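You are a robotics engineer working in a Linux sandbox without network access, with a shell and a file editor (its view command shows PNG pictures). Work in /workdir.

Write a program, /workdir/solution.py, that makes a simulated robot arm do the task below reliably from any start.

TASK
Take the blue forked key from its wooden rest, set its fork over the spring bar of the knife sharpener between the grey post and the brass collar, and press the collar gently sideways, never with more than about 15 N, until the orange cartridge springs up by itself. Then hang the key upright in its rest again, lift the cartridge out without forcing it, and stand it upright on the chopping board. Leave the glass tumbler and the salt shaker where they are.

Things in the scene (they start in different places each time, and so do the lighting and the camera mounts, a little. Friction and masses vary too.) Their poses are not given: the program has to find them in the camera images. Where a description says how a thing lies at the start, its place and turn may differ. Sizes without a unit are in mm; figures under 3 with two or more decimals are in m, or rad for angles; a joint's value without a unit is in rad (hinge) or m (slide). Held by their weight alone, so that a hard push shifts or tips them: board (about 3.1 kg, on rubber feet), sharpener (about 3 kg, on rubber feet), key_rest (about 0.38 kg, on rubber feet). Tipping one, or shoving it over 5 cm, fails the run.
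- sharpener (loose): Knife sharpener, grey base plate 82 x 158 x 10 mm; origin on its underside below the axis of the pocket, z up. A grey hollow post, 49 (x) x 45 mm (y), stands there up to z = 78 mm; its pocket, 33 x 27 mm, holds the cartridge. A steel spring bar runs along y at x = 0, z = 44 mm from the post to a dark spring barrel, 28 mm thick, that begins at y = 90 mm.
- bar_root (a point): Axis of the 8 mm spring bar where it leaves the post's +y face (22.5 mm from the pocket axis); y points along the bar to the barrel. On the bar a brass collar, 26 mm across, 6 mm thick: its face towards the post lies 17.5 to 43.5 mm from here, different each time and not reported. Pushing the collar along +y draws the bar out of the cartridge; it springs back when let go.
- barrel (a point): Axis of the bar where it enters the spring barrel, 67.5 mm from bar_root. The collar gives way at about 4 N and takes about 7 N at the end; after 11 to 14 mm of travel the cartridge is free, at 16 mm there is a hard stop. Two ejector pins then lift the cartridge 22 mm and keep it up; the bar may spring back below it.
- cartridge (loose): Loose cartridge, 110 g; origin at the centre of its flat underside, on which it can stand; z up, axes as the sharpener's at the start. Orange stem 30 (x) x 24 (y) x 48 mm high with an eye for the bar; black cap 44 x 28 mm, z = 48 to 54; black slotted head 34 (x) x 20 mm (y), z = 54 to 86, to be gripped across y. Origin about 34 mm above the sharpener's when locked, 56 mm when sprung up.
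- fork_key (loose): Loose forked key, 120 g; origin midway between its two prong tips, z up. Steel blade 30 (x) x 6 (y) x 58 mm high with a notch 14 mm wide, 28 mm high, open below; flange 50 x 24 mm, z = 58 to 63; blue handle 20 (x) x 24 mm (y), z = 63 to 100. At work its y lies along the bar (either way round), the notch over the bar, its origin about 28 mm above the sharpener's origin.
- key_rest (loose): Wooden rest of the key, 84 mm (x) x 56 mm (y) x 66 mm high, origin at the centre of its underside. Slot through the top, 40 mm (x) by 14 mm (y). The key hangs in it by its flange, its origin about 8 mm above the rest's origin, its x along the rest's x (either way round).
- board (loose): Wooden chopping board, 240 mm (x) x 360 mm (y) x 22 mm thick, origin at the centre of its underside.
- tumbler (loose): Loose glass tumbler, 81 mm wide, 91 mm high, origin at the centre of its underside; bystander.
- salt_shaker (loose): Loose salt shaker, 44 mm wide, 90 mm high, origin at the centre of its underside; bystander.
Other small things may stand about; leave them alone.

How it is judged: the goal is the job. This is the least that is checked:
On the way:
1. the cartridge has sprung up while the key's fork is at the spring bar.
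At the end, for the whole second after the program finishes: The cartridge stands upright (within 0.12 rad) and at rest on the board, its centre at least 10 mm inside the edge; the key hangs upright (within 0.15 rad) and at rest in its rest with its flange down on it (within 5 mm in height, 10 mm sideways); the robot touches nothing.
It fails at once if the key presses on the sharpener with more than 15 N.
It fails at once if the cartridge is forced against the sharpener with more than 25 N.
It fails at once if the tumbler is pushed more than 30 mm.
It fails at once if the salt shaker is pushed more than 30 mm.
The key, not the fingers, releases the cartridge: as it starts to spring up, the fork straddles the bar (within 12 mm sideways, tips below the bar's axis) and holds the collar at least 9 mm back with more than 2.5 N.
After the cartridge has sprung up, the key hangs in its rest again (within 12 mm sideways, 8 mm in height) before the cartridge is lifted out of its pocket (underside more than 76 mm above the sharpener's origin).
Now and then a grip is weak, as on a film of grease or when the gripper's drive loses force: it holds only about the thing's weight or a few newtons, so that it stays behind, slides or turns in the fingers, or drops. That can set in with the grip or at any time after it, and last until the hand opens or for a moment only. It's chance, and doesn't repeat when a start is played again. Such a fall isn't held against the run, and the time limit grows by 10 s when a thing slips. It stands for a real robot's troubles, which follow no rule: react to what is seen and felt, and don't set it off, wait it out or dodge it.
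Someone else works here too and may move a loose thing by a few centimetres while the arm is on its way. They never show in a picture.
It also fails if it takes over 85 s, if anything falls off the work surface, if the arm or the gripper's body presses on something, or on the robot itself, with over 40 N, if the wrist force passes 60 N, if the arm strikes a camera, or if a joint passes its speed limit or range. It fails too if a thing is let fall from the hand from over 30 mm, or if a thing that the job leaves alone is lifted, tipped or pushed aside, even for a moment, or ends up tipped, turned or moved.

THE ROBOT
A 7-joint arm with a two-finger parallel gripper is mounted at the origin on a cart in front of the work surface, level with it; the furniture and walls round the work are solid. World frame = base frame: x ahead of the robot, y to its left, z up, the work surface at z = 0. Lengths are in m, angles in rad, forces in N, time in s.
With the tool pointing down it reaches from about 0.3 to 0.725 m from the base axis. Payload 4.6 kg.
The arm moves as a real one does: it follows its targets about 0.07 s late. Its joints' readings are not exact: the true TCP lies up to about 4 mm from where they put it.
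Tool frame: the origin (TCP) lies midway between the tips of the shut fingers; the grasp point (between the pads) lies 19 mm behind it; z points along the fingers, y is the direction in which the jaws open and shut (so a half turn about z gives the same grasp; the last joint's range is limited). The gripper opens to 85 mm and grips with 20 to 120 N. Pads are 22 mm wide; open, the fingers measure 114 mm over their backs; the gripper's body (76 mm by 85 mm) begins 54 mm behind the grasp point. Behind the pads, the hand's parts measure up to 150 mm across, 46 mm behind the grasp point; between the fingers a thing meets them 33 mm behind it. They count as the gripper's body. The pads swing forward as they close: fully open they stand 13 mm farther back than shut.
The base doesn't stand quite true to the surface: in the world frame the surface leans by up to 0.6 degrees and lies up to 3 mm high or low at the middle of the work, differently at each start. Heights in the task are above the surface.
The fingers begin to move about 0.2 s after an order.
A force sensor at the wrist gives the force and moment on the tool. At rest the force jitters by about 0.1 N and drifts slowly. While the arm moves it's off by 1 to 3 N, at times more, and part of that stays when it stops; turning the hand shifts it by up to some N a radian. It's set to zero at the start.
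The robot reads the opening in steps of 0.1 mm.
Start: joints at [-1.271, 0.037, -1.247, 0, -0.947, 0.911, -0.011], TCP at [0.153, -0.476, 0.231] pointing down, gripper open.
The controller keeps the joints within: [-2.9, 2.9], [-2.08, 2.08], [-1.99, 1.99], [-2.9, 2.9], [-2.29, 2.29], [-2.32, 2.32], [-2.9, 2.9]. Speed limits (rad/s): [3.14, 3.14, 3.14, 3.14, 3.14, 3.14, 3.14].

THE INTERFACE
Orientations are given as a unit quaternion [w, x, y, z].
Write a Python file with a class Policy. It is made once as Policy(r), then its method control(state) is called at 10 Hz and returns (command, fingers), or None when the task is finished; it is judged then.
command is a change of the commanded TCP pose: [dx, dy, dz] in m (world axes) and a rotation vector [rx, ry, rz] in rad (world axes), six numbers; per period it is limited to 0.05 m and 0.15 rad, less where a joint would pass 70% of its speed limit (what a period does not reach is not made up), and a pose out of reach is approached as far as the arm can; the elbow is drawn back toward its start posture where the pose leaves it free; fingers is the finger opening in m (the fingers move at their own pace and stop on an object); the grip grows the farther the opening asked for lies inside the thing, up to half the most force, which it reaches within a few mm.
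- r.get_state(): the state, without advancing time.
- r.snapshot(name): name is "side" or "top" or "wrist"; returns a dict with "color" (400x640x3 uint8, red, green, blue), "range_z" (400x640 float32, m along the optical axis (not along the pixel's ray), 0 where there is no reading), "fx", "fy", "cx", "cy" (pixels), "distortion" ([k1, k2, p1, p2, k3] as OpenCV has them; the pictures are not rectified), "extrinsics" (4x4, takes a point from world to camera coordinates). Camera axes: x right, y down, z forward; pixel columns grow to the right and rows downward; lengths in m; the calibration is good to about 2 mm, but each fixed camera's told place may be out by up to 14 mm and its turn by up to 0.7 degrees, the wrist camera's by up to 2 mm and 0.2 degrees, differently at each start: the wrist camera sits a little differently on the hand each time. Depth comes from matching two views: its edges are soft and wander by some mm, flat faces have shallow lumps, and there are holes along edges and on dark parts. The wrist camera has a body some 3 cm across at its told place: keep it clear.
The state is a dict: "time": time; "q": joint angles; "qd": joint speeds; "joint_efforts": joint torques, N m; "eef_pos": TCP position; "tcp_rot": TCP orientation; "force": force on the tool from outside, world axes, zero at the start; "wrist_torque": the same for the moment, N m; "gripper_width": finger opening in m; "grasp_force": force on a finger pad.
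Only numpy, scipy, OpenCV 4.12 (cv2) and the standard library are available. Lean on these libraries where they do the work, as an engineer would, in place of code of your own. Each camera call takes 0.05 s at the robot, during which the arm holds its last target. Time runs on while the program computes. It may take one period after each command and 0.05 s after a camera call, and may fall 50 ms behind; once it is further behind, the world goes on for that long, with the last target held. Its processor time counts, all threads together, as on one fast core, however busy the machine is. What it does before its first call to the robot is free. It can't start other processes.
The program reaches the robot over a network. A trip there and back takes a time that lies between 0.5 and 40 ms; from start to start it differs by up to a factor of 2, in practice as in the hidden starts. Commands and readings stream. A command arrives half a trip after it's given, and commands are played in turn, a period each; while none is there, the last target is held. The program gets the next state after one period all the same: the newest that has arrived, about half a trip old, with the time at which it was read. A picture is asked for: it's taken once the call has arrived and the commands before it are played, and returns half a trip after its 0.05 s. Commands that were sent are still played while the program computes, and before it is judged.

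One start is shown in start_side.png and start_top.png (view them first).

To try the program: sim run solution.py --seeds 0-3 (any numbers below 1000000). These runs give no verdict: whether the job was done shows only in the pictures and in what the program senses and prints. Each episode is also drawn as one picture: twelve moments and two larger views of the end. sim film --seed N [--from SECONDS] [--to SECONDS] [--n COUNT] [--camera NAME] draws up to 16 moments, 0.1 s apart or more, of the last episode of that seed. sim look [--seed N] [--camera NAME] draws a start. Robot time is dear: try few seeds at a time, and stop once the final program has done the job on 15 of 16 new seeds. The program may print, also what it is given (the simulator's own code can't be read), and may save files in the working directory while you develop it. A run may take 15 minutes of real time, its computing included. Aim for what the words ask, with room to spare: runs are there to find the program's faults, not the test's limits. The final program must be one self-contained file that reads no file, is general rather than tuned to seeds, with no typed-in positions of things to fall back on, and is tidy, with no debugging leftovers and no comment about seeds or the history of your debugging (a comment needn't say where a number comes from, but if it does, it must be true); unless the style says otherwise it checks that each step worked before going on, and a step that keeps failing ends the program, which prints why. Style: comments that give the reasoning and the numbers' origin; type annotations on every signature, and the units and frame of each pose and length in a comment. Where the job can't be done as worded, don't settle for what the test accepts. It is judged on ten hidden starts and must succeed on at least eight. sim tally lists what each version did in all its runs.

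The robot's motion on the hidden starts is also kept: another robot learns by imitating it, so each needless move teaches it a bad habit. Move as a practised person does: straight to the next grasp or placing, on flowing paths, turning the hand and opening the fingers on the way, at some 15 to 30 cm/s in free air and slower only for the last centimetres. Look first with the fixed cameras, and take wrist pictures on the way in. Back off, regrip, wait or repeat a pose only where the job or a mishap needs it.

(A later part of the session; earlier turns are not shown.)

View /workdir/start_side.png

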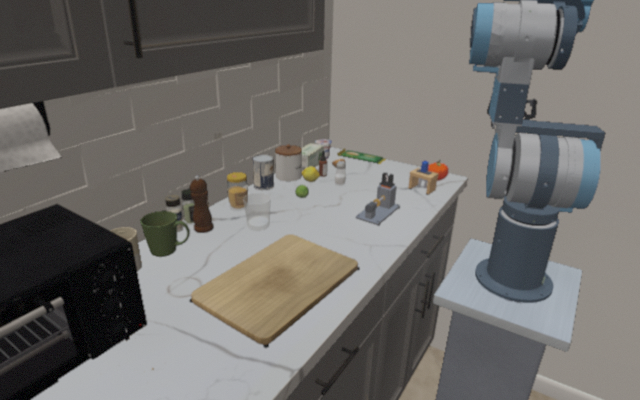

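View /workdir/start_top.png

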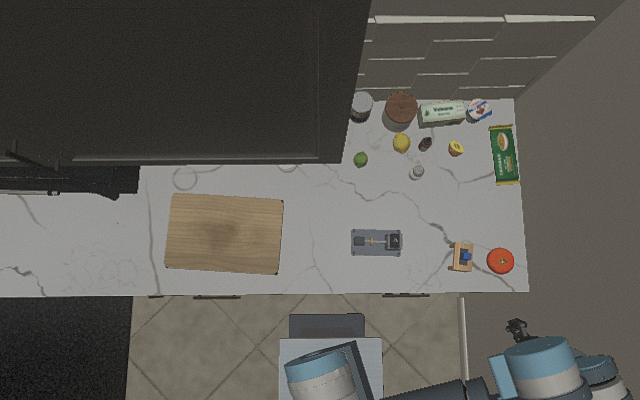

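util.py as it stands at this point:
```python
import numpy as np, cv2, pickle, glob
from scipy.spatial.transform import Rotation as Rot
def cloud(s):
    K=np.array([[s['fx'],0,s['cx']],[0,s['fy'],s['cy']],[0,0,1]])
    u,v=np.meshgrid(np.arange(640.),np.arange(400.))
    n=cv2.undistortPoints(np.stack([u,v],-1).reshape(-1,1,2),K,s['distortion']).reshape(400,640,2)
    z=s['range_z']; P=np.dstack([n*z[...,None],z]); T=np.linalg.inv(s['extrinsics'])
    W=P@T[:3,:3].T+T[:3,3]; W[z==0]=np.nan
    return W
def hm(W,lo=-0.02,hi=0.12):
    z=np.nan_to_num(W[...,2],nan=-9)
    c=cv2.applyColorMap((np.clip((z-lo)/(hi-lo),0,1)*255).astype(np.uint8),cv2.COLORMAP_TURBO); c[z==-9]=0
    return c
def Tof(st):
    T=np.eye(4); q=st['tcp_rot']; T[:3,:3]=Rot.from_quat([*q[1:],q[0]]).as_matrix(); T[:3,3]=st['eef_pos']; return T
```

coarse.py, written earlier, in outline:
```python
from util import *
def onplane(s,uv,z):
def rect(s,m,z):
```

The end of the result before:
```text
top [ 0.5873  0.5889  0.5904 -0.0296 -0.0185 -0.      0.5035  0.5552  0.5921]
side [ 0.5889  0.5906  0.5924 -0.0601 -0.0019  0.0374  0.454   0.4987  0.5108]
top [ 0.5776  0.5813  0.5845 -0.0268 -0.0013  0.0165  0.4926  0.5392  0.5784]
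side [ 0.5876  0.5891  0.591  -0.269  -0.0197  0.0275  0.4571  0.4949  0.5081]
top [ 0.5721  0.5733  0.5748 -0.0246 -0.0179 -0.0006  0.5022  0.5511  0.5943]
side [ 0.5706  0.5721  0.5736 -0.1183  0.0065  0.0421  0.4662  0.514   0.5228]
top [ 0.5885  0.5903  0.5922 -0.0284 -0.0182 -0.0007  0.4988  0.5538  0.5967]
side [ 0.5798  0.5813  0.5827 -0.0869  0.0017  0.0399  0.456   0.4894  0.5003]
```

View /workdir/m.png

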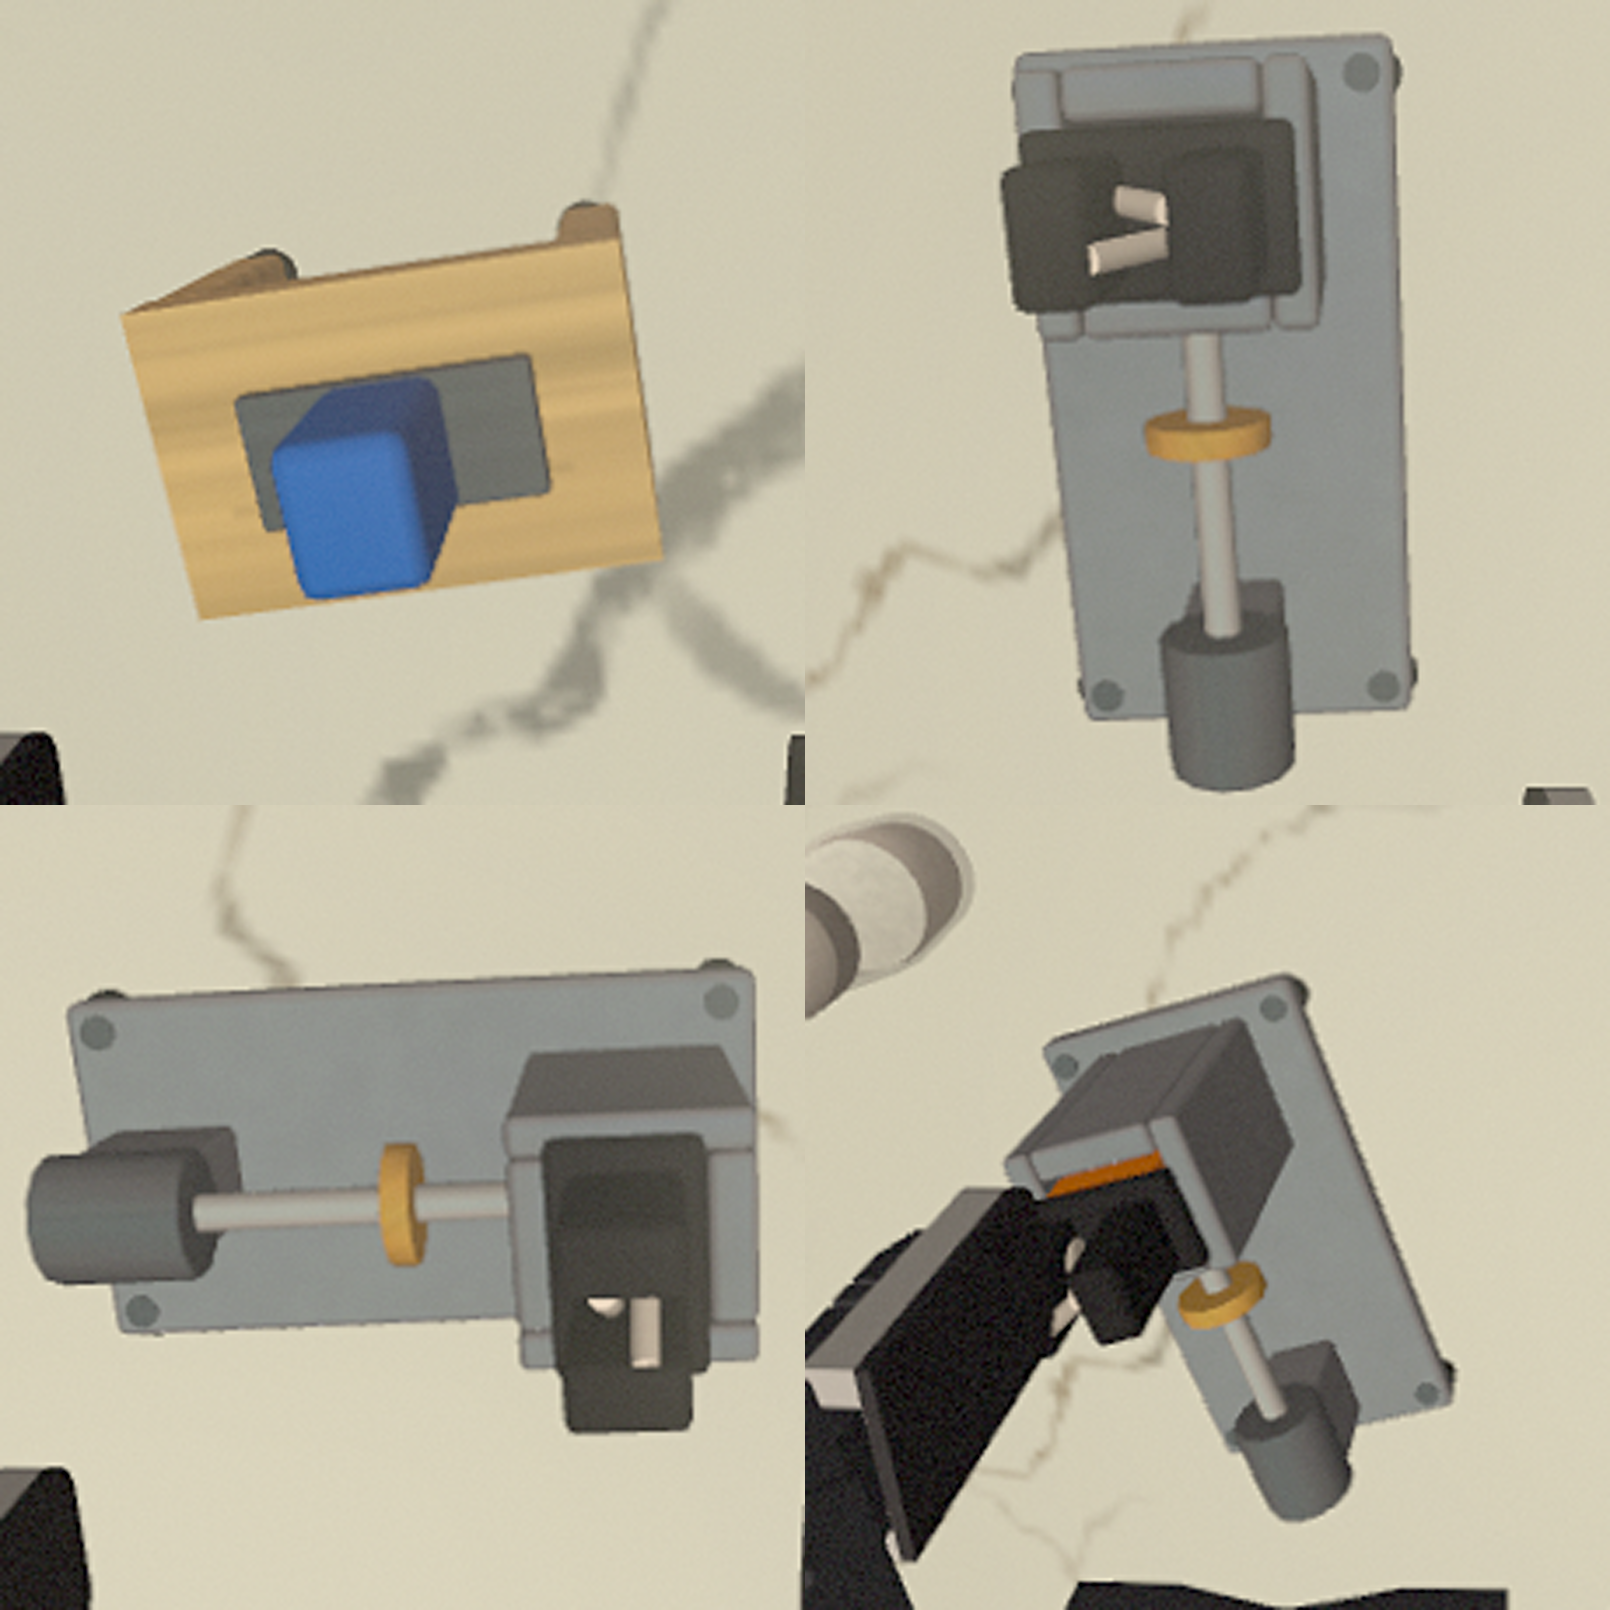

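```bash
cd /workdir; cat > vis.py <<'E'
from __future__ import annotations

import itertools
from dataclasses import dataclass
from typing import Any, Generator, Iterable, Optional, Sequence

import cv2
import numpy as np
from scipy.spatial.transform import Rotation

Array = np.ndarray
MM = 1e-3

# ----------------------------------------------------------------------------
# Poses. A "pose" is a 4x4 matrix from a thing's own frame to the world (or to
# the tool, where that is said), with its translation in m.
# ----------------------------------------------------------------------------


def make_pose(position: Sequence[float], rotation: Array) -> Array:
    """Pose from a position (m) and a 3x3 rotation."""
    pose = np.eye(4)
    pose[:3, :3], pose[:3, 3] = rotation, position
    return pose


def turn(axis: str, angle: float) -> Array:
    """3x3 rotation by `angle` (rad) about a coordinate axis."""
    return Rotation.from_euler(axis, angle).as_matrix()


def shift(x: float, y: float, z: float) -> Array:
    """Pose that only moves by (x, y, z), m."""
    return make_pose((x, y, z), np.eye(3))


def apply(pose: Array, points: Array) -> Array:
    """Take points (..., 3), m, from the pose's own frame to its parent frame."""
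    return points @ pose[:3, :3].T + pose[:3, 3]


def yaw_of(pose: Array) -> float:
    """Heading of the pose's x axis about the parent's z axis, rad."""
    return float(np.arctan2(pose[1, 0], pose[0, 0]))


def lean_of(pose: Array) -> float:
    """Angle between the pose's z axis and the parent's, rad."""
    return float(np.arccos(np.clip(pose[2, 2], -1.0, 1.0)))


def wrap(angle: float, period: float) -> float:
    """The equivalent of `angle` nearest to zero, rad."""
    return (angle + period / 2) % period - period / 2


# ----------------------------------------------------------------------------
# Pictures and model fitting
# ----------------------------------------------------------------------------


class View:
    """One colour and depth picture with its camera's geometry."""

    def __init__(self, shot: dict[str, Any]) -> None:
        self.color = shot["color"]
        self.depth = shot["range_z"]  # m along the optical axis, 0 = no reading
        self.matrix = np.array([[shot["fx"], 0, shot["cx"]], [0, shot["fy"], shot["cy"]], [0, 0, 1.0]])
        self.distortion = np.asarray(shot["distortion"], float)
        self.from_world = np.asarray(shot["extrinsics"], float)
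        self.pose = np.linalg.inv(self.from_world)  # camera in the world
        self.eye = self.pose[:3, 3]

    def project(self, points: Array) -> tuple[Array, Array]:
        """Pixels (n, 2) and depths (m) of world points (m)."""
        local = apply(self.from_world, points)
        depth = np.maximum(local[:, 2], 10 * MM)
        x, y = np.clip(local[:, :2] / depth[:, None], -1.3, 1.3).T  # beyond, the lens model folds back
        k1, k2, p1, p2, k3 = self.distortion
        r2 = x * x + y * y
        radial = 1 + r2 * (k1 + r2 * (k2 + r2 * k3))
        bent = np.c_[x * radial + 2 * p1 * x * y + p2 * (r2 + 2 * x * x),
                     y * radial + 2 * p2 * x * y + p1 * (r2 + 2 * y * y)]
        return bent * self.matrix.diagonal()[:2] + self.matrix[:2, 2], depth

    def rays(self, pixels: Array) -> Array:
        """World directions through pixels (n, 2), scaled to a depth of 1."""
        flat = cv2.undistortPoints(pixels.reshape(-1, 1, 2).astype(np.float32), self.matrix, self.distortion)
        return flat.reshape(-1, 2) @ self.pose[:3, :2].T + self.pose[:3, 2]

    def on_level(self, mask: Array, z: float) -> Array:
        """World xy (m) where the rays of the masked pixels meet the level z (m)."""
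        rays = self.rays(np.argwhere(mask)[:, ::-1])
        return (self.eye + rays * ((z - self.eye[2]) / rays[:, 2:]))[:, :2]

    def cloud(self, stride: int) -> Array:
        """World points (rows, columns, 3), m, of every stride-th pixel; NaN without a reading."""
        depth = self.depth[::stride, ::stride]
        pixels = np.indices(depth.shape)[::-1].reshape(2, -1).T * stride
        rays = self.rays(pixels).reshape(*depth.shape, 3)
        return self.eye + rays * np.where(depth > 0, depth, np.nan)[..., None]

    def depth_at(self, pixels: Array) -> Array:
        """Depth (m) at pixels (..., 2); 0 without a reading or outside the picture."""
        grid = pixels.reshape(len(pixels), -1, 2).astype(np.float32)
        return cv2.remap(self.depth, grid, None, cv2.INTER_NEAREST).reshape(pixels.shape[:-1])


class Model:
    """A thing as a union of boxes, sampled along its edges and over its faces."""

    def __init__(self, boxes: Sequence[Sequence[float]], screens: Sequence[Sequence[float]] = (),
                 spacing: float = 3 * MM) -> None:
        """Boxes are (x0, x1, y0, y1, z0, z1) in mm in the thing's frame.

        Screens are boxes round parts that are not fitted but hide what is behind them.
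        """
        self.solids = np.array([*boxes, *screens], float).reshape(-1, 3, 2) * MM
        self.boxes = self.solids[:len(boxes)]
        edges, faces, unit = [], [], np.eye(3)
        for box, a in itertools.product(self.boxes, range(3)):
            b, c = (a + 1) % 3, (a + 2) % 3
            for i, j in itertools.product((0, 1), repeat=2):
                for s in self._ticks(box[a], spacing, 2 * MM):  # corners are rounded
                    point = unit[a] * s + unit[b] * box[b, i] + unit[c] * box[c, j]
                    edges.append([point, unit[a], unit[b] * (2 * i - 1), unit[c] * (2 * j - 1)])
            # Depth is soft near edges, so face samples keep away from them.
            for i, s, t in itertools.product((0, 1), self._ticks(box[b], 1.5 * spacing, 3.5 * MM),
                                             self._ticks(box[c], 1.5 * spacing, 3.5 * MM)):
                faces.append([unit[a] * box[a, i] + unit[b] * s + unit[c] * t, unit[a] * (2 * i - 1)])
        self.edges = np.array(edges)  # point, direction, the normals of its two faces
        self.faces = np.array(faces)  # point, normal

    @staticmethod
    def _ticks(span: Array, spacing: float, margin: float) -> Array:
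        """Evenly spread places (m) in a span, `margin` inside its ends."""
        room = span[1] - span[0] - 2 * margin
        return np.linspace(span[0] + margin, span[1] - margin, int(room / spacing) + 2) if room > 0 else np.empty(0)

    def hides(self, points: Array, eye: Array) -> Array:
        """Which points the thing hides from the eye (both in its frame, m)."""
        ray = (eye - points)[:, None, :, None]
        inner = self.solids + np.array([0.1, -0.1]) * MM  # a box must not hide its own surface
        cuts = (inner - points[:, None, :, None]) / np.where(ray == 0, 1e-9, ray)
        enter = np.minimum(cuts[..., 0], cuts[..., 1]).max(2)
        leave = np.maximum(cuts[..., 0], cuts[..., 1]).min(2)
        return ((leave > enter) & (leave > 0)).any(1)

    def visible(self, eye: Array) -> tuple[Array, Array]:
        """Outline samples and face samples seen from the eye (thing's frame, m)."""
        sight = eye - self.edges[:, 0]
        outline = self.edges[(sight * self.edges[:, 2]).sum(1) * (sight * self.edges[:, 3]).sum(1) < 0]
        sight = eye - self.faces[:, 0]
        facing = self.faces[(sight * self.faces[:, 1]).sum(1) > 0.25 * np.linalg.norm(sight, axis=1)]
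        return outline[~self.hides(outline[:, 0], eye)], facing[~self.hides(facing[:, 0], eye)]


@dataclass
class Fit:
    """A fitted pose (world) with the shares of outline and face samples that agree with it."""
    pose: Array
    outline: float
    faces: float

    @property
    def score(self) -> float:
        return min(self.outline, self.faces)


def edge_offsets(view: View, pixels: Array, normals: Array, reach: int) -> tuple[Array, Array]:
    """Signed distance (px) along each normal to the best colour edge in reach, and its contrast."""
    steps = np.arange(-reach - 2, reach + 3)
    grid = (pixels[:, None] + steps[:, None] * normals[:, None]).astype(np.float32)
    # The square root evens out contrast between bright and dark parts.
    profile = np.sqrt(cv2.remap(view.color, grid, None, cv2.INTER_LINEAR, borderMode=cv2.BORDER_REPLICATE)
                      .astype(np.float32))
    slope = np.linalg.norm(profile[:, 2:] - profile[:, :-2], axis=2)
    before, here, after = slope[:, :-2], slope[:, 1:-1], slope[:, 2:]
    merit = np.sqrt(here) * np.exp(-(steps[2:-2] / reach) ** 2) * (here >= before) * (here >= after)
    best = np.arange(len(pixels)), merit.argmax(1)
    bend = np.minimum(before[best] - 2 * here[best] + after[best], -1e-3)
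    fraction = np.clip(0.5 * (before[best] - after[best]) / bend, -0.5, 0.5)  # vertex of the parabola
    return steps[2:-2][best[1]] + fraction, here[best] * (merit[best] > 0)


STANDING = np.array([1, 1, 1, 0, 0, 1.0])  # free: place and turn about the thing's own z
LOOSE = np.ones(6)


def fit_model(view: View, model: Model, guess: Array, free: Array,
              reaches: Sequence[int] = (10, 7, 5, 3, 3, 2)) -> Fit:
    """Refine a world pose by robust Gauss-Newton steps on colour edges and depth.

    The outline fixes the place across the line of sight, where depth edges
    wander; depth on the faces fixes it along the line of sight. `free` marks the
    shifts and turns (thing's frame) that may change; `reaches` are search widths, px.
    """
    pose, shares = guess.copy(), (0.0, 0.0)
    edges, faces = model.visible(apply(np.linalg.inv(pose), view.eye))
    if len(edges) < 8 or len(faces) < 4:
        return Fit(pose, *shares)
    focal = view.matrix[0, 0]
    patch = np.array(list(itertools.product((-3, 0, 3), repeat=2)))  # px
    for reach in reaches:
        eye = apply(np.linalg.inv(pose), view.eye)
        # Each outline sample may only move across the plane through the eye and its edge.
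        across = np.cross(edges[:, 1], edges[:, 0] - eye)
        across /= np.linalg.norm(across, axis=1, keepdims=True)
        pixels, depth = view.project(apply(pose, edges[:, 0]))
        along = view.project(apply(pose, edges[:, 0] + MM * edges[:, 1]))[0] - pixels
        normals = along[:, ::-1] * (1, -1) / np.maximum(np.linalg.norm(along, axis=1, keepdims=True), 1e-6)
        moved = view.project(apply(pose, edges[:, 0] + MM * across))[0] - pixels
        scale = (moved * normals).sum(1) / MM  # px per m
        offset, contrast = edge_offsets(view, pixels, normals, reach)
        near = view.depth_at(pixels[:, None] + patch)
        clear = (near > 0).any(1) & ~((near > 0) & (near < depth[:, None] - 20 * MM)).any(1) & (abs(scale) > 1)
        edge_error = offset / np.where(clear, scale, 1.0)
        edge_weight = clear * np.clip(contrast - 0.3, 0, 1) / (1 + (offset / (0.35 * reach)) ** 2) ** 2
        slack = reach * float(np.median(depth)) / focal  # the search width, m

        pixels, depth = view.project(apply(pose, faces[:, 0]))
        seen = view.depth_at(pixels)
        face_error = ((faces[:, 0] - eye) * faces[:, 1]).sum(1) * (seen / depth - 1)
        open_face = (seen > 0) & (seen > depth - 20 * MM)
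        face_weight = 0.3 * open_face / (1 + (face_error / slack) ** 2) ** 2

        points, pushes = np.r_[edges[:, 0], faces[:, 0]], np.r_[across, faces[:, 1]]
        jacobian = np.c_[pushes, np.cross(points, pushes)] * free
        weighted = jacobian.T * np.r_[edge_weight, face_weight]
        damping = np.diag([0.3] * 3 + [0.3 * 0.03 ** 2] * 3)  # holds what the picture leaves open
        step = np.linalg.solve(weighted @ jacobian + damping, weighted @ np.r_[edge_error, face_error])
        pose = pose @ make_pose(step[:3], Rotation.from_rotvec(step[3:]).as_matrix())
        # At least a third of the samples must be in sight for a full mark.
        shares = (np.sum(clear & (contrast > 0.5) & (abs(offset) < 1.5)) / max(clear.sum(), len(edges) / 3),
                  np.sum(open_face & (abs(face_error) < 3 * MM)) / max(open_face.sum(), len(faces) / 3))
    return Fit(pose, *map(float, shares))
E
cat > t1.py <<'E'
from vis import *
from util import *
import time
np.set_printoptions(precision=2,suppress=True,linewidth=200)
log,pics=pickle.load(open(sorted(glob.glob('data/pr*'))[-1],'rb'))
w=[p for p in pics if p['tag'] not in('top','side')]
REST=Model([(-42,42,-28,28,58,66)],[(-25,25,-12,12,66,71),(-10,10,-12,12,71,108)])
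KEY=Model([(-15,-7,-3,3,0,28),(7,15,-3,3,0,28),(-15,15,-3,3,28,58),(-25,25,-12,12,58,63),(-10,10,-12,12,63,100)],[(-42,42,-28,28,0,57.9)])
scr=[(-22,22,-14,14,78,110),(-17,17,-10,10,110,142),(-14,14,22.5,126,10,58)]
PL=Model([(-41,41,-79,79,0,10)],[(-24.5,24.5,-70,-24,10,120),(-14,14,-24,80,10,58)],4*MM)
PO=Model([(-24.5,24.5,-22.5,22.5,10,78)],scr)
CA=Model([(-22,22,-14,14,48,54),(-17,-5,-10,10,54,86),(5,17,-10,10,54,86)])
def draw(v,m,pose,im,c=(0,0,255)):
    e,f=m.visible(apply(np.linalg.inv(pose),v.eye))
    for p in v.project(apply(pose,e[:,0]))[0]: cv2.circle(im,tuple(np.round((p+.5)*3).astype(int)),1,c,-1)
def show(n,f): print(n,f.pose[:3,3]*1000,round(np.degrees(yaw_of(f.pose)),2),round(np.degrees(lean_of(f.pose)),2),round(f.outline,2),round(f.faces,2))
ims=[]
for i,p in enumerate(w[:11]):
    v=View(p); im=cv2.resize(v.color[...,::-1],None,fx=3,fy=3)
    W=cloud(p); 
    if i<5:
        m=(W[...,2]>.06)&(W[...,2]<.075)&(np.hypot(W[...,0]-.454,W[...,1]+.44)<.08); c=np.median(W[m],0)
        g=make_pose([c[0],c[1],0],turn('z',.04))
        t=time.process_time(); f=fit_model(v,REST,g,STANDING,(14,10,7,5,3,3,2)); t=time.process_time()-t; show(f'{i} rest {t:.3f}',f); draw(v,REST,f.pose,im)
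        k=fit_model(v,KEY,f.pose@shift(0,0,.008),STANDING); show('    key',k); draw(v,KEY,k.pose,im,(0,255,0))
    else:
        m=(W[...,2]>.07)&(W[...,2]<.125)&(np.hypot(W[...,0]-.577,W[...,1]+.173)<.05); c=W[m].mean(0)
        g=make_pose([c[0],c[1],0],turn('z',.39))
        f=fit_model(v,PO,g,STANDING); draw(v,PO,f.pose,im)
        k=fit_model(v,PL,f.pose@shift(0,.047,0),STANDING); draw(v,PL,k.pose,im,(0,255,0))
        ca=fit_model(v,CA,f.pose@shift(0,0,.034),STANDING); draw(v,CA,ca.pose,im,(255,0,0))
        show(f'{i} post',f); show('  plate',k); show('  cart',ca); print('     post in plate',(np.linalg.inv(k.pose)@f.pose)[:3,3]*1000,'cart',(np.linalg.inv(k.pose)@ca.pose)[:3,3]*1000)
    if i in(4,7,8,10): ims.append(im[150:900,400:1250])
cv2.imwrite('m.png',np.vstack([np.hstack(ims[:2]),np.hstack(ims[2:])]))
E
OMP_NUM_THREADS=1 python3 t1.py
```

View /workdir/m.png

```text
0 rest 0.013 [ 459.03 -465.31   -1.39] 4.48 0.0 0.19 0.53
    key [ 469.26 -459.39    5.96] 5.83 0.0 0.67 0.99
1 rest 0.010 [ 461.07 -464.1    -1.41] 2.59 0.0 0.48 0.74
    key [ 469.6  -460.67    6.58] 2.83 0.0 0.67 1.0
2 rest 0.009 [ 468.71 -462.04   -1.19] 2.46 0.0 1.0 0.99
    key [ 469.13 -461.9     6.38] 2.65 0.0 0.72 1.0
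3 rest 0.009 [ 462.29 -462.63   -0.92] 1.72 0.0 0.5 0.79
    key [ 468.05 -461.7     6.56] 2.78 0.0 0.67 0.98
4 rest 0.010 [ 457.4  -466.79   -0.86] 3.95 0.0 0.17 0.54
    key [ 458.88 -463.69    3.22] 9.19 0.0 0.2 0.53
5 post [ 593.1  -190.78   -3.35] 23.48 0.0 1.0 0.97
  plate [ 573.2  -145.49   -2.43] 24.4 0.0 0.88 0.95
  cart [ 593.98 -189.37   32.02] 23.85 0.0 0.82 0.89
     post in plate [ -0.59 -49.47  -0.92] cart [  0.79 -48.55  34.45]
6 post [ 594.33 -197.43   -2.94] 21.99 0.0 0.51 0.48
  plate [ 574.16 -146.78   -2.62] 24.34 0.0 0.97 0.98
  cart [ 595.19 -196.58   29.96] 24.17 0.0 0.4 0.47
     post in plate [ -2.49 -54.46  -0.33] cart [ -1.36 -54.05  32.58]
7 post [ 593.87 -194.68   -2.44] 15.62 0.0 0.7 0.66
  plate [ 577.51 -147.49   -2.38] 21.15 0.0 0.39 0.83
  cart [ 594.18 -193.47   31.97] 13.8 0.0 0.41 0.59
     post in plate [ -1.78 -49.92  -0.07] cart [ -1.05 -48.9   34.35]
8 post [ 595.61 -192.85   -2.38] 23.59 0.0 0.59 0.85
  plate [ 574.55 -146.67   -2.31] 24.41 0.0 0.98 0.99
  cart [ 596.7  -193.55   32.31] 26.0 0.0 0.51 0.59
     post in plate [  0.1  -50.75  -0.07] cart [  0.8  -51.84  34.62]
9 post [ 589.09 -190.97   -2.63] 22.82 0.0 0.78 0.79
  plate [ 568.75 -146.01   -2.68] 23.92 0.0 0.98 0.99
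  cart [ 590.12 -189.94   31.45] 18.8 0.0 0.48 0.79
     post in plate [  0.37 -49.35   0.05] cart [  1.73 -48.83  34.13]
10 post [ 590.28 -190.3    -2.65] 21.66 0.0 0.62 0.96
  plate [ 568.6  -145.84   -2.4 ] 23.84 0.0 0.95 1.0
  cart [ 589.95 -189.66   31.78] 18.94 0.0 0.46 0.82
     post in plate [  1.86 -49.43  -0.25] cart [  1.81 -48.71  34.17]
```

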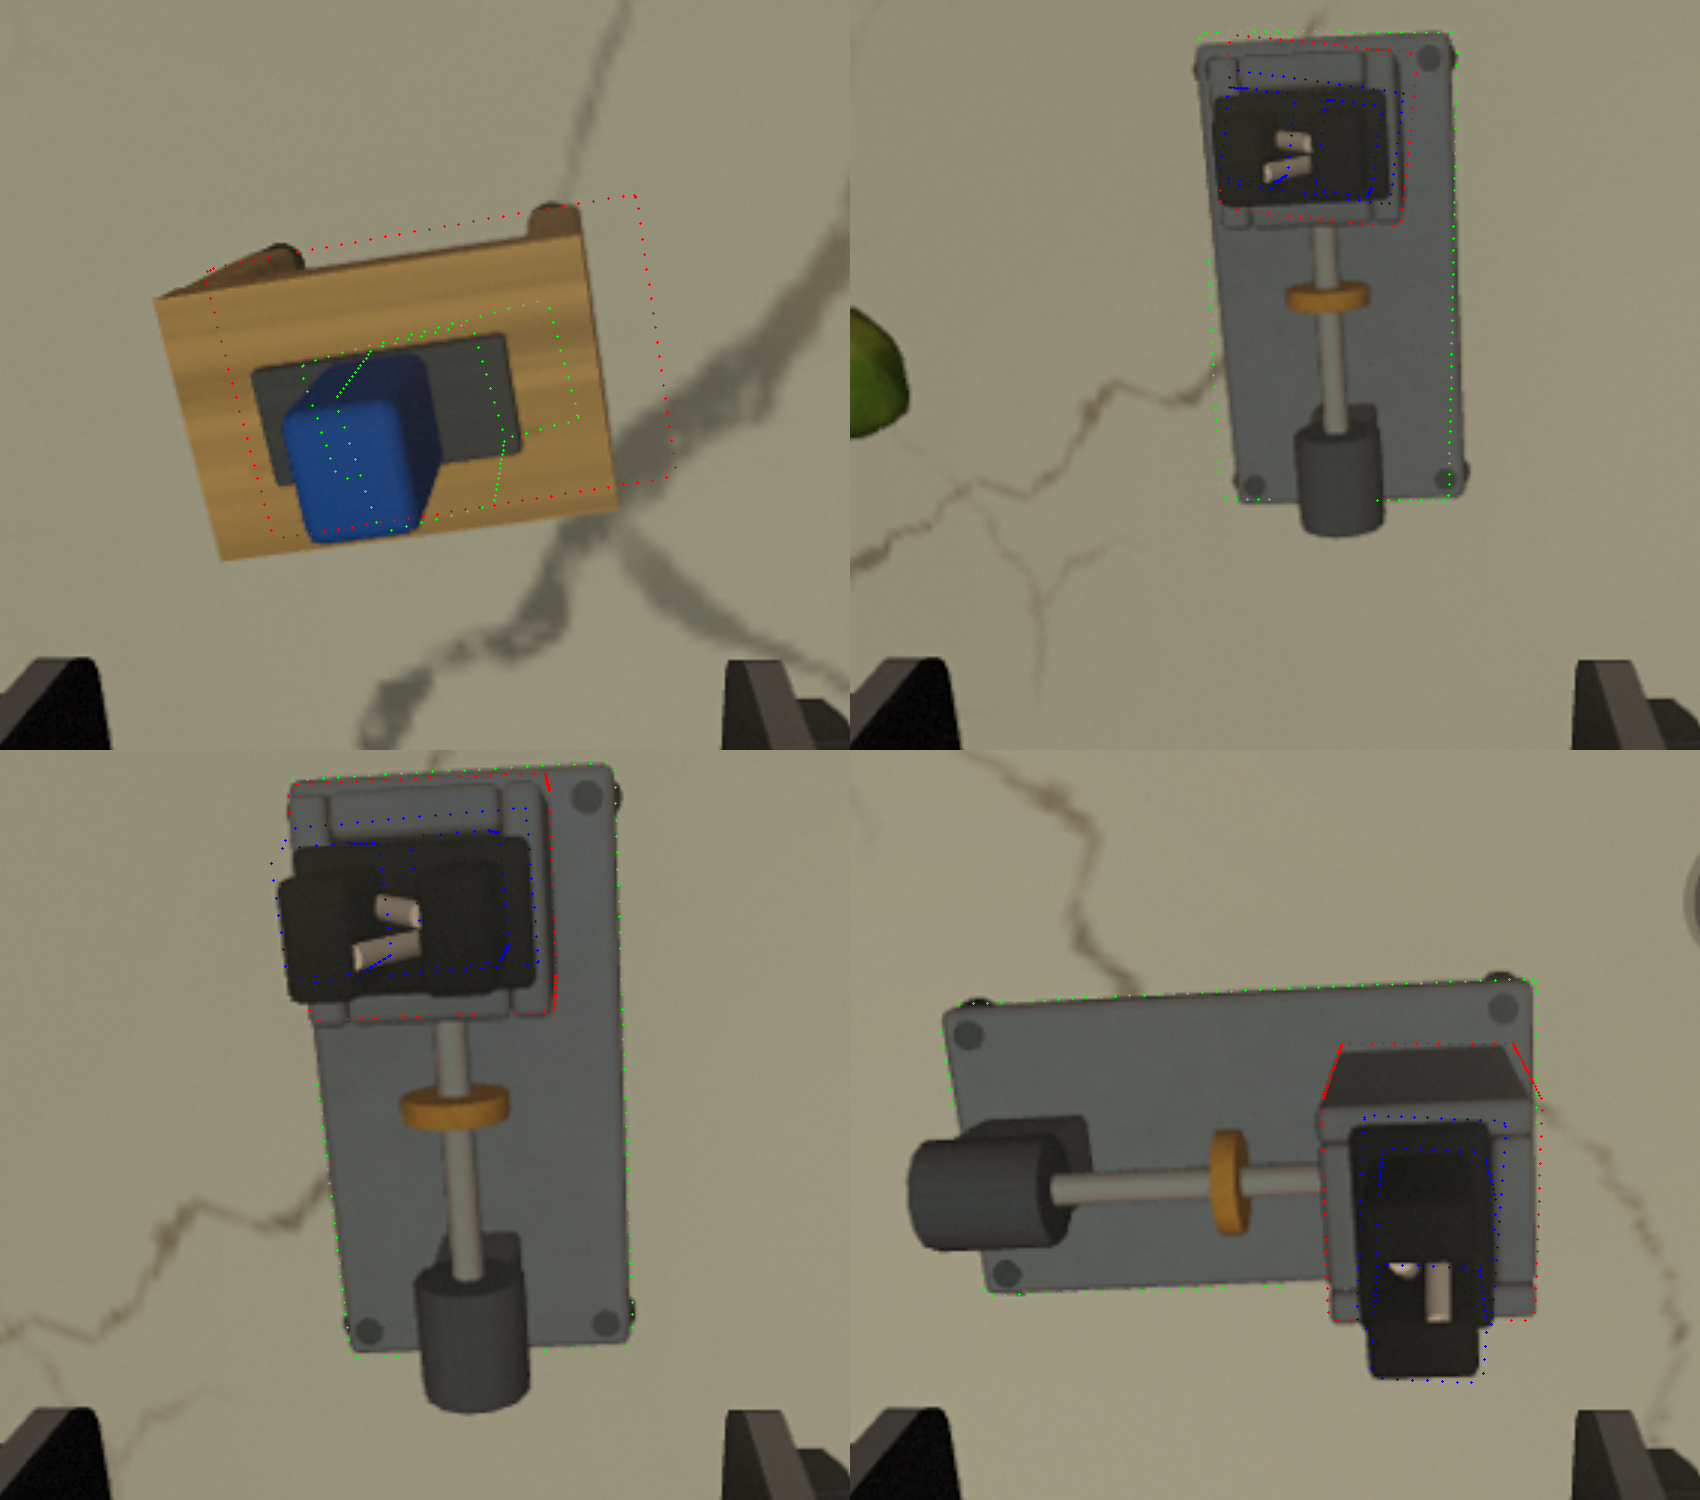

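```bash
cd /workdir; cat > t2.py <<'E'
from coarse import *
np.set_printoptions(precision=3,suppress=True,linewidth=200)
log,pics=pickle.load(open(sorted(glob.glob('data/pr*'))[-1],'rb'))
p=pics[-1]; W=cloud(p).reshape(-1,3); print(p['st']['q'],p['st']['eef_pos'])
for z in np.arange(.2,.8,.04):
    m=(abs(W[:,2]-z)<.02)&(W[:,0]<.56)&(W[:,0]>.3)&(W[:,1]>-.05)&(W[:,1]<.35)
    if m.sum()>10: print(round(z,2),np.percentile(W[m][:,:2],[1,99],axis=0).T.ravel())
for f in sorted(glob.glob('data/st*')):
    s=pickle.load(open(f,'rb'))['top']; W=cloud(s)
    ws=(W[...,0]>0.27)&(W[...,0]<0.75)&(abs(W[...,1])<0.7)
    c=s['color']/np.median(s['color'][ws&(abs(W[...,2])<.015)],0)
    m=(c[...,0]>1.25*c[...,2])&ws&(W[...,2]<.06)
    n,l,st,ce=cv2.connectedComponentsWithStats(cv2.morphologyEx(m.astype(np.uint8),cv2.MORPH_CLOSE,np.ones((3,3)))); i=1+st[1:,4].argmax()
    print(rect(s,l==i,.022))
# kinematics from the log
Q=np.array([l['q'] for l in log]); print(Q[::8])
E
python3 t2.py
```

```text
[ 0.432 -0.075 -1.41   0.    -0.996  0.81   0.432] [0.42 0.2  0.2 ]
0.2 [0.417 0.464 0.034 0.236]
0.24 [0.415 0.459 0.077 0.254]
0.28 [0.404 0.448 0.1   0.258]
0.32 [0.388 0.528 0.086 0.254]
0.36 [0.389 0.486 0.149 0.227]
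0.4 [0.395 0.446 0.164 0.218]
0.44 [0.394 0.461 0.166 0.222]
0.48 [0.389 0.445 0.168 0.219]
0.52 [0.392 0.52  0.123 0.212]
0.56 [0.38  0.472 0.116 0.213]
0.6 [0.306 0.461 0.078 0.213]
(array([0.442, 0.258]), 360.8931884765625, 240.50746154785156, np.float64(1.4934007376175042))
(array([0.431, 0.292]), 358.962158203125, 238.40013122558594, np.float64(1.5133741794769895))
(array([0.438, 0.393]), 358.16900634765625, 237.8824005126953, np.float64(1.523013357884477))
(array([0.439, 0.43 ]), 361.2147216796875, 239.12879943847656, np.float64(1.5417144745331768))
(array([0.554, 0.295]), 356.52606201171875, 237.83763122558594, np.float64(1.5868980265706245))
(array([0.447, 0.364]), 359.9060974121094, 238.40188598632812, np.float64(1.456452306969854))
(array([0.419, 0.319]), 359.33056640625, 239.038330078125, np.float64(1.561486581414252))
(array([0.466, 0.377]), 361.1199951171875, 239.7246551513672, np.float64(1.694770753240586))
[[-1.271  0.037 -1.247  0.    -0.947  0.911 -0.011]
 [-1.013  0.173 -1.148  0.    -0.874  0.946  0.437]
 [-0.778  0.459 -0.882  0.    -0.724  1.077  0.889]
 [-0.777  0.458 -0.989  0.    -0.716  0.977  0.889]
 [-0.777  0.462 -1.     0.    -0.717  0.964  0.889]
 [-0.764  0.447 -0.893 -0.    -0.732  1.07   0.889]
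 [-0.347  0.265 -1.042 -0.001 -0.829  1.006  0.935]
 [-0.24   0.276 -1.018 -0.    -0.823  1.025  0.953]
 [-0.24   0.274 -1.182  0.    -0.81   0.875  0.953]
 [-0.246  0.283 -1.162  0.    -0.808  0.889  0.76 ]
 [-0.287  0.339 -1.035  0.    -0.788  0.98  -0.322]
 [-0.3    0.36  -0.99   0.    -0.777  1.014 -0.679]
 [-0.301  0.361 -1.082  0.    -0.769  0.93  -0.679]
 [-0.301  0.36  -1.045  0.    -0.774  0.963 -0.679]
 [-0.283  0.334 -0.979  0.    -0.793  1.036 -0.648]
 [ 0.104 -0.016 -1.342  0.    -0.97   0.846 -0.042]
 [ 0.431 -0.076 -1.41   0.    -0.998  0.81   0.43 ]]
```

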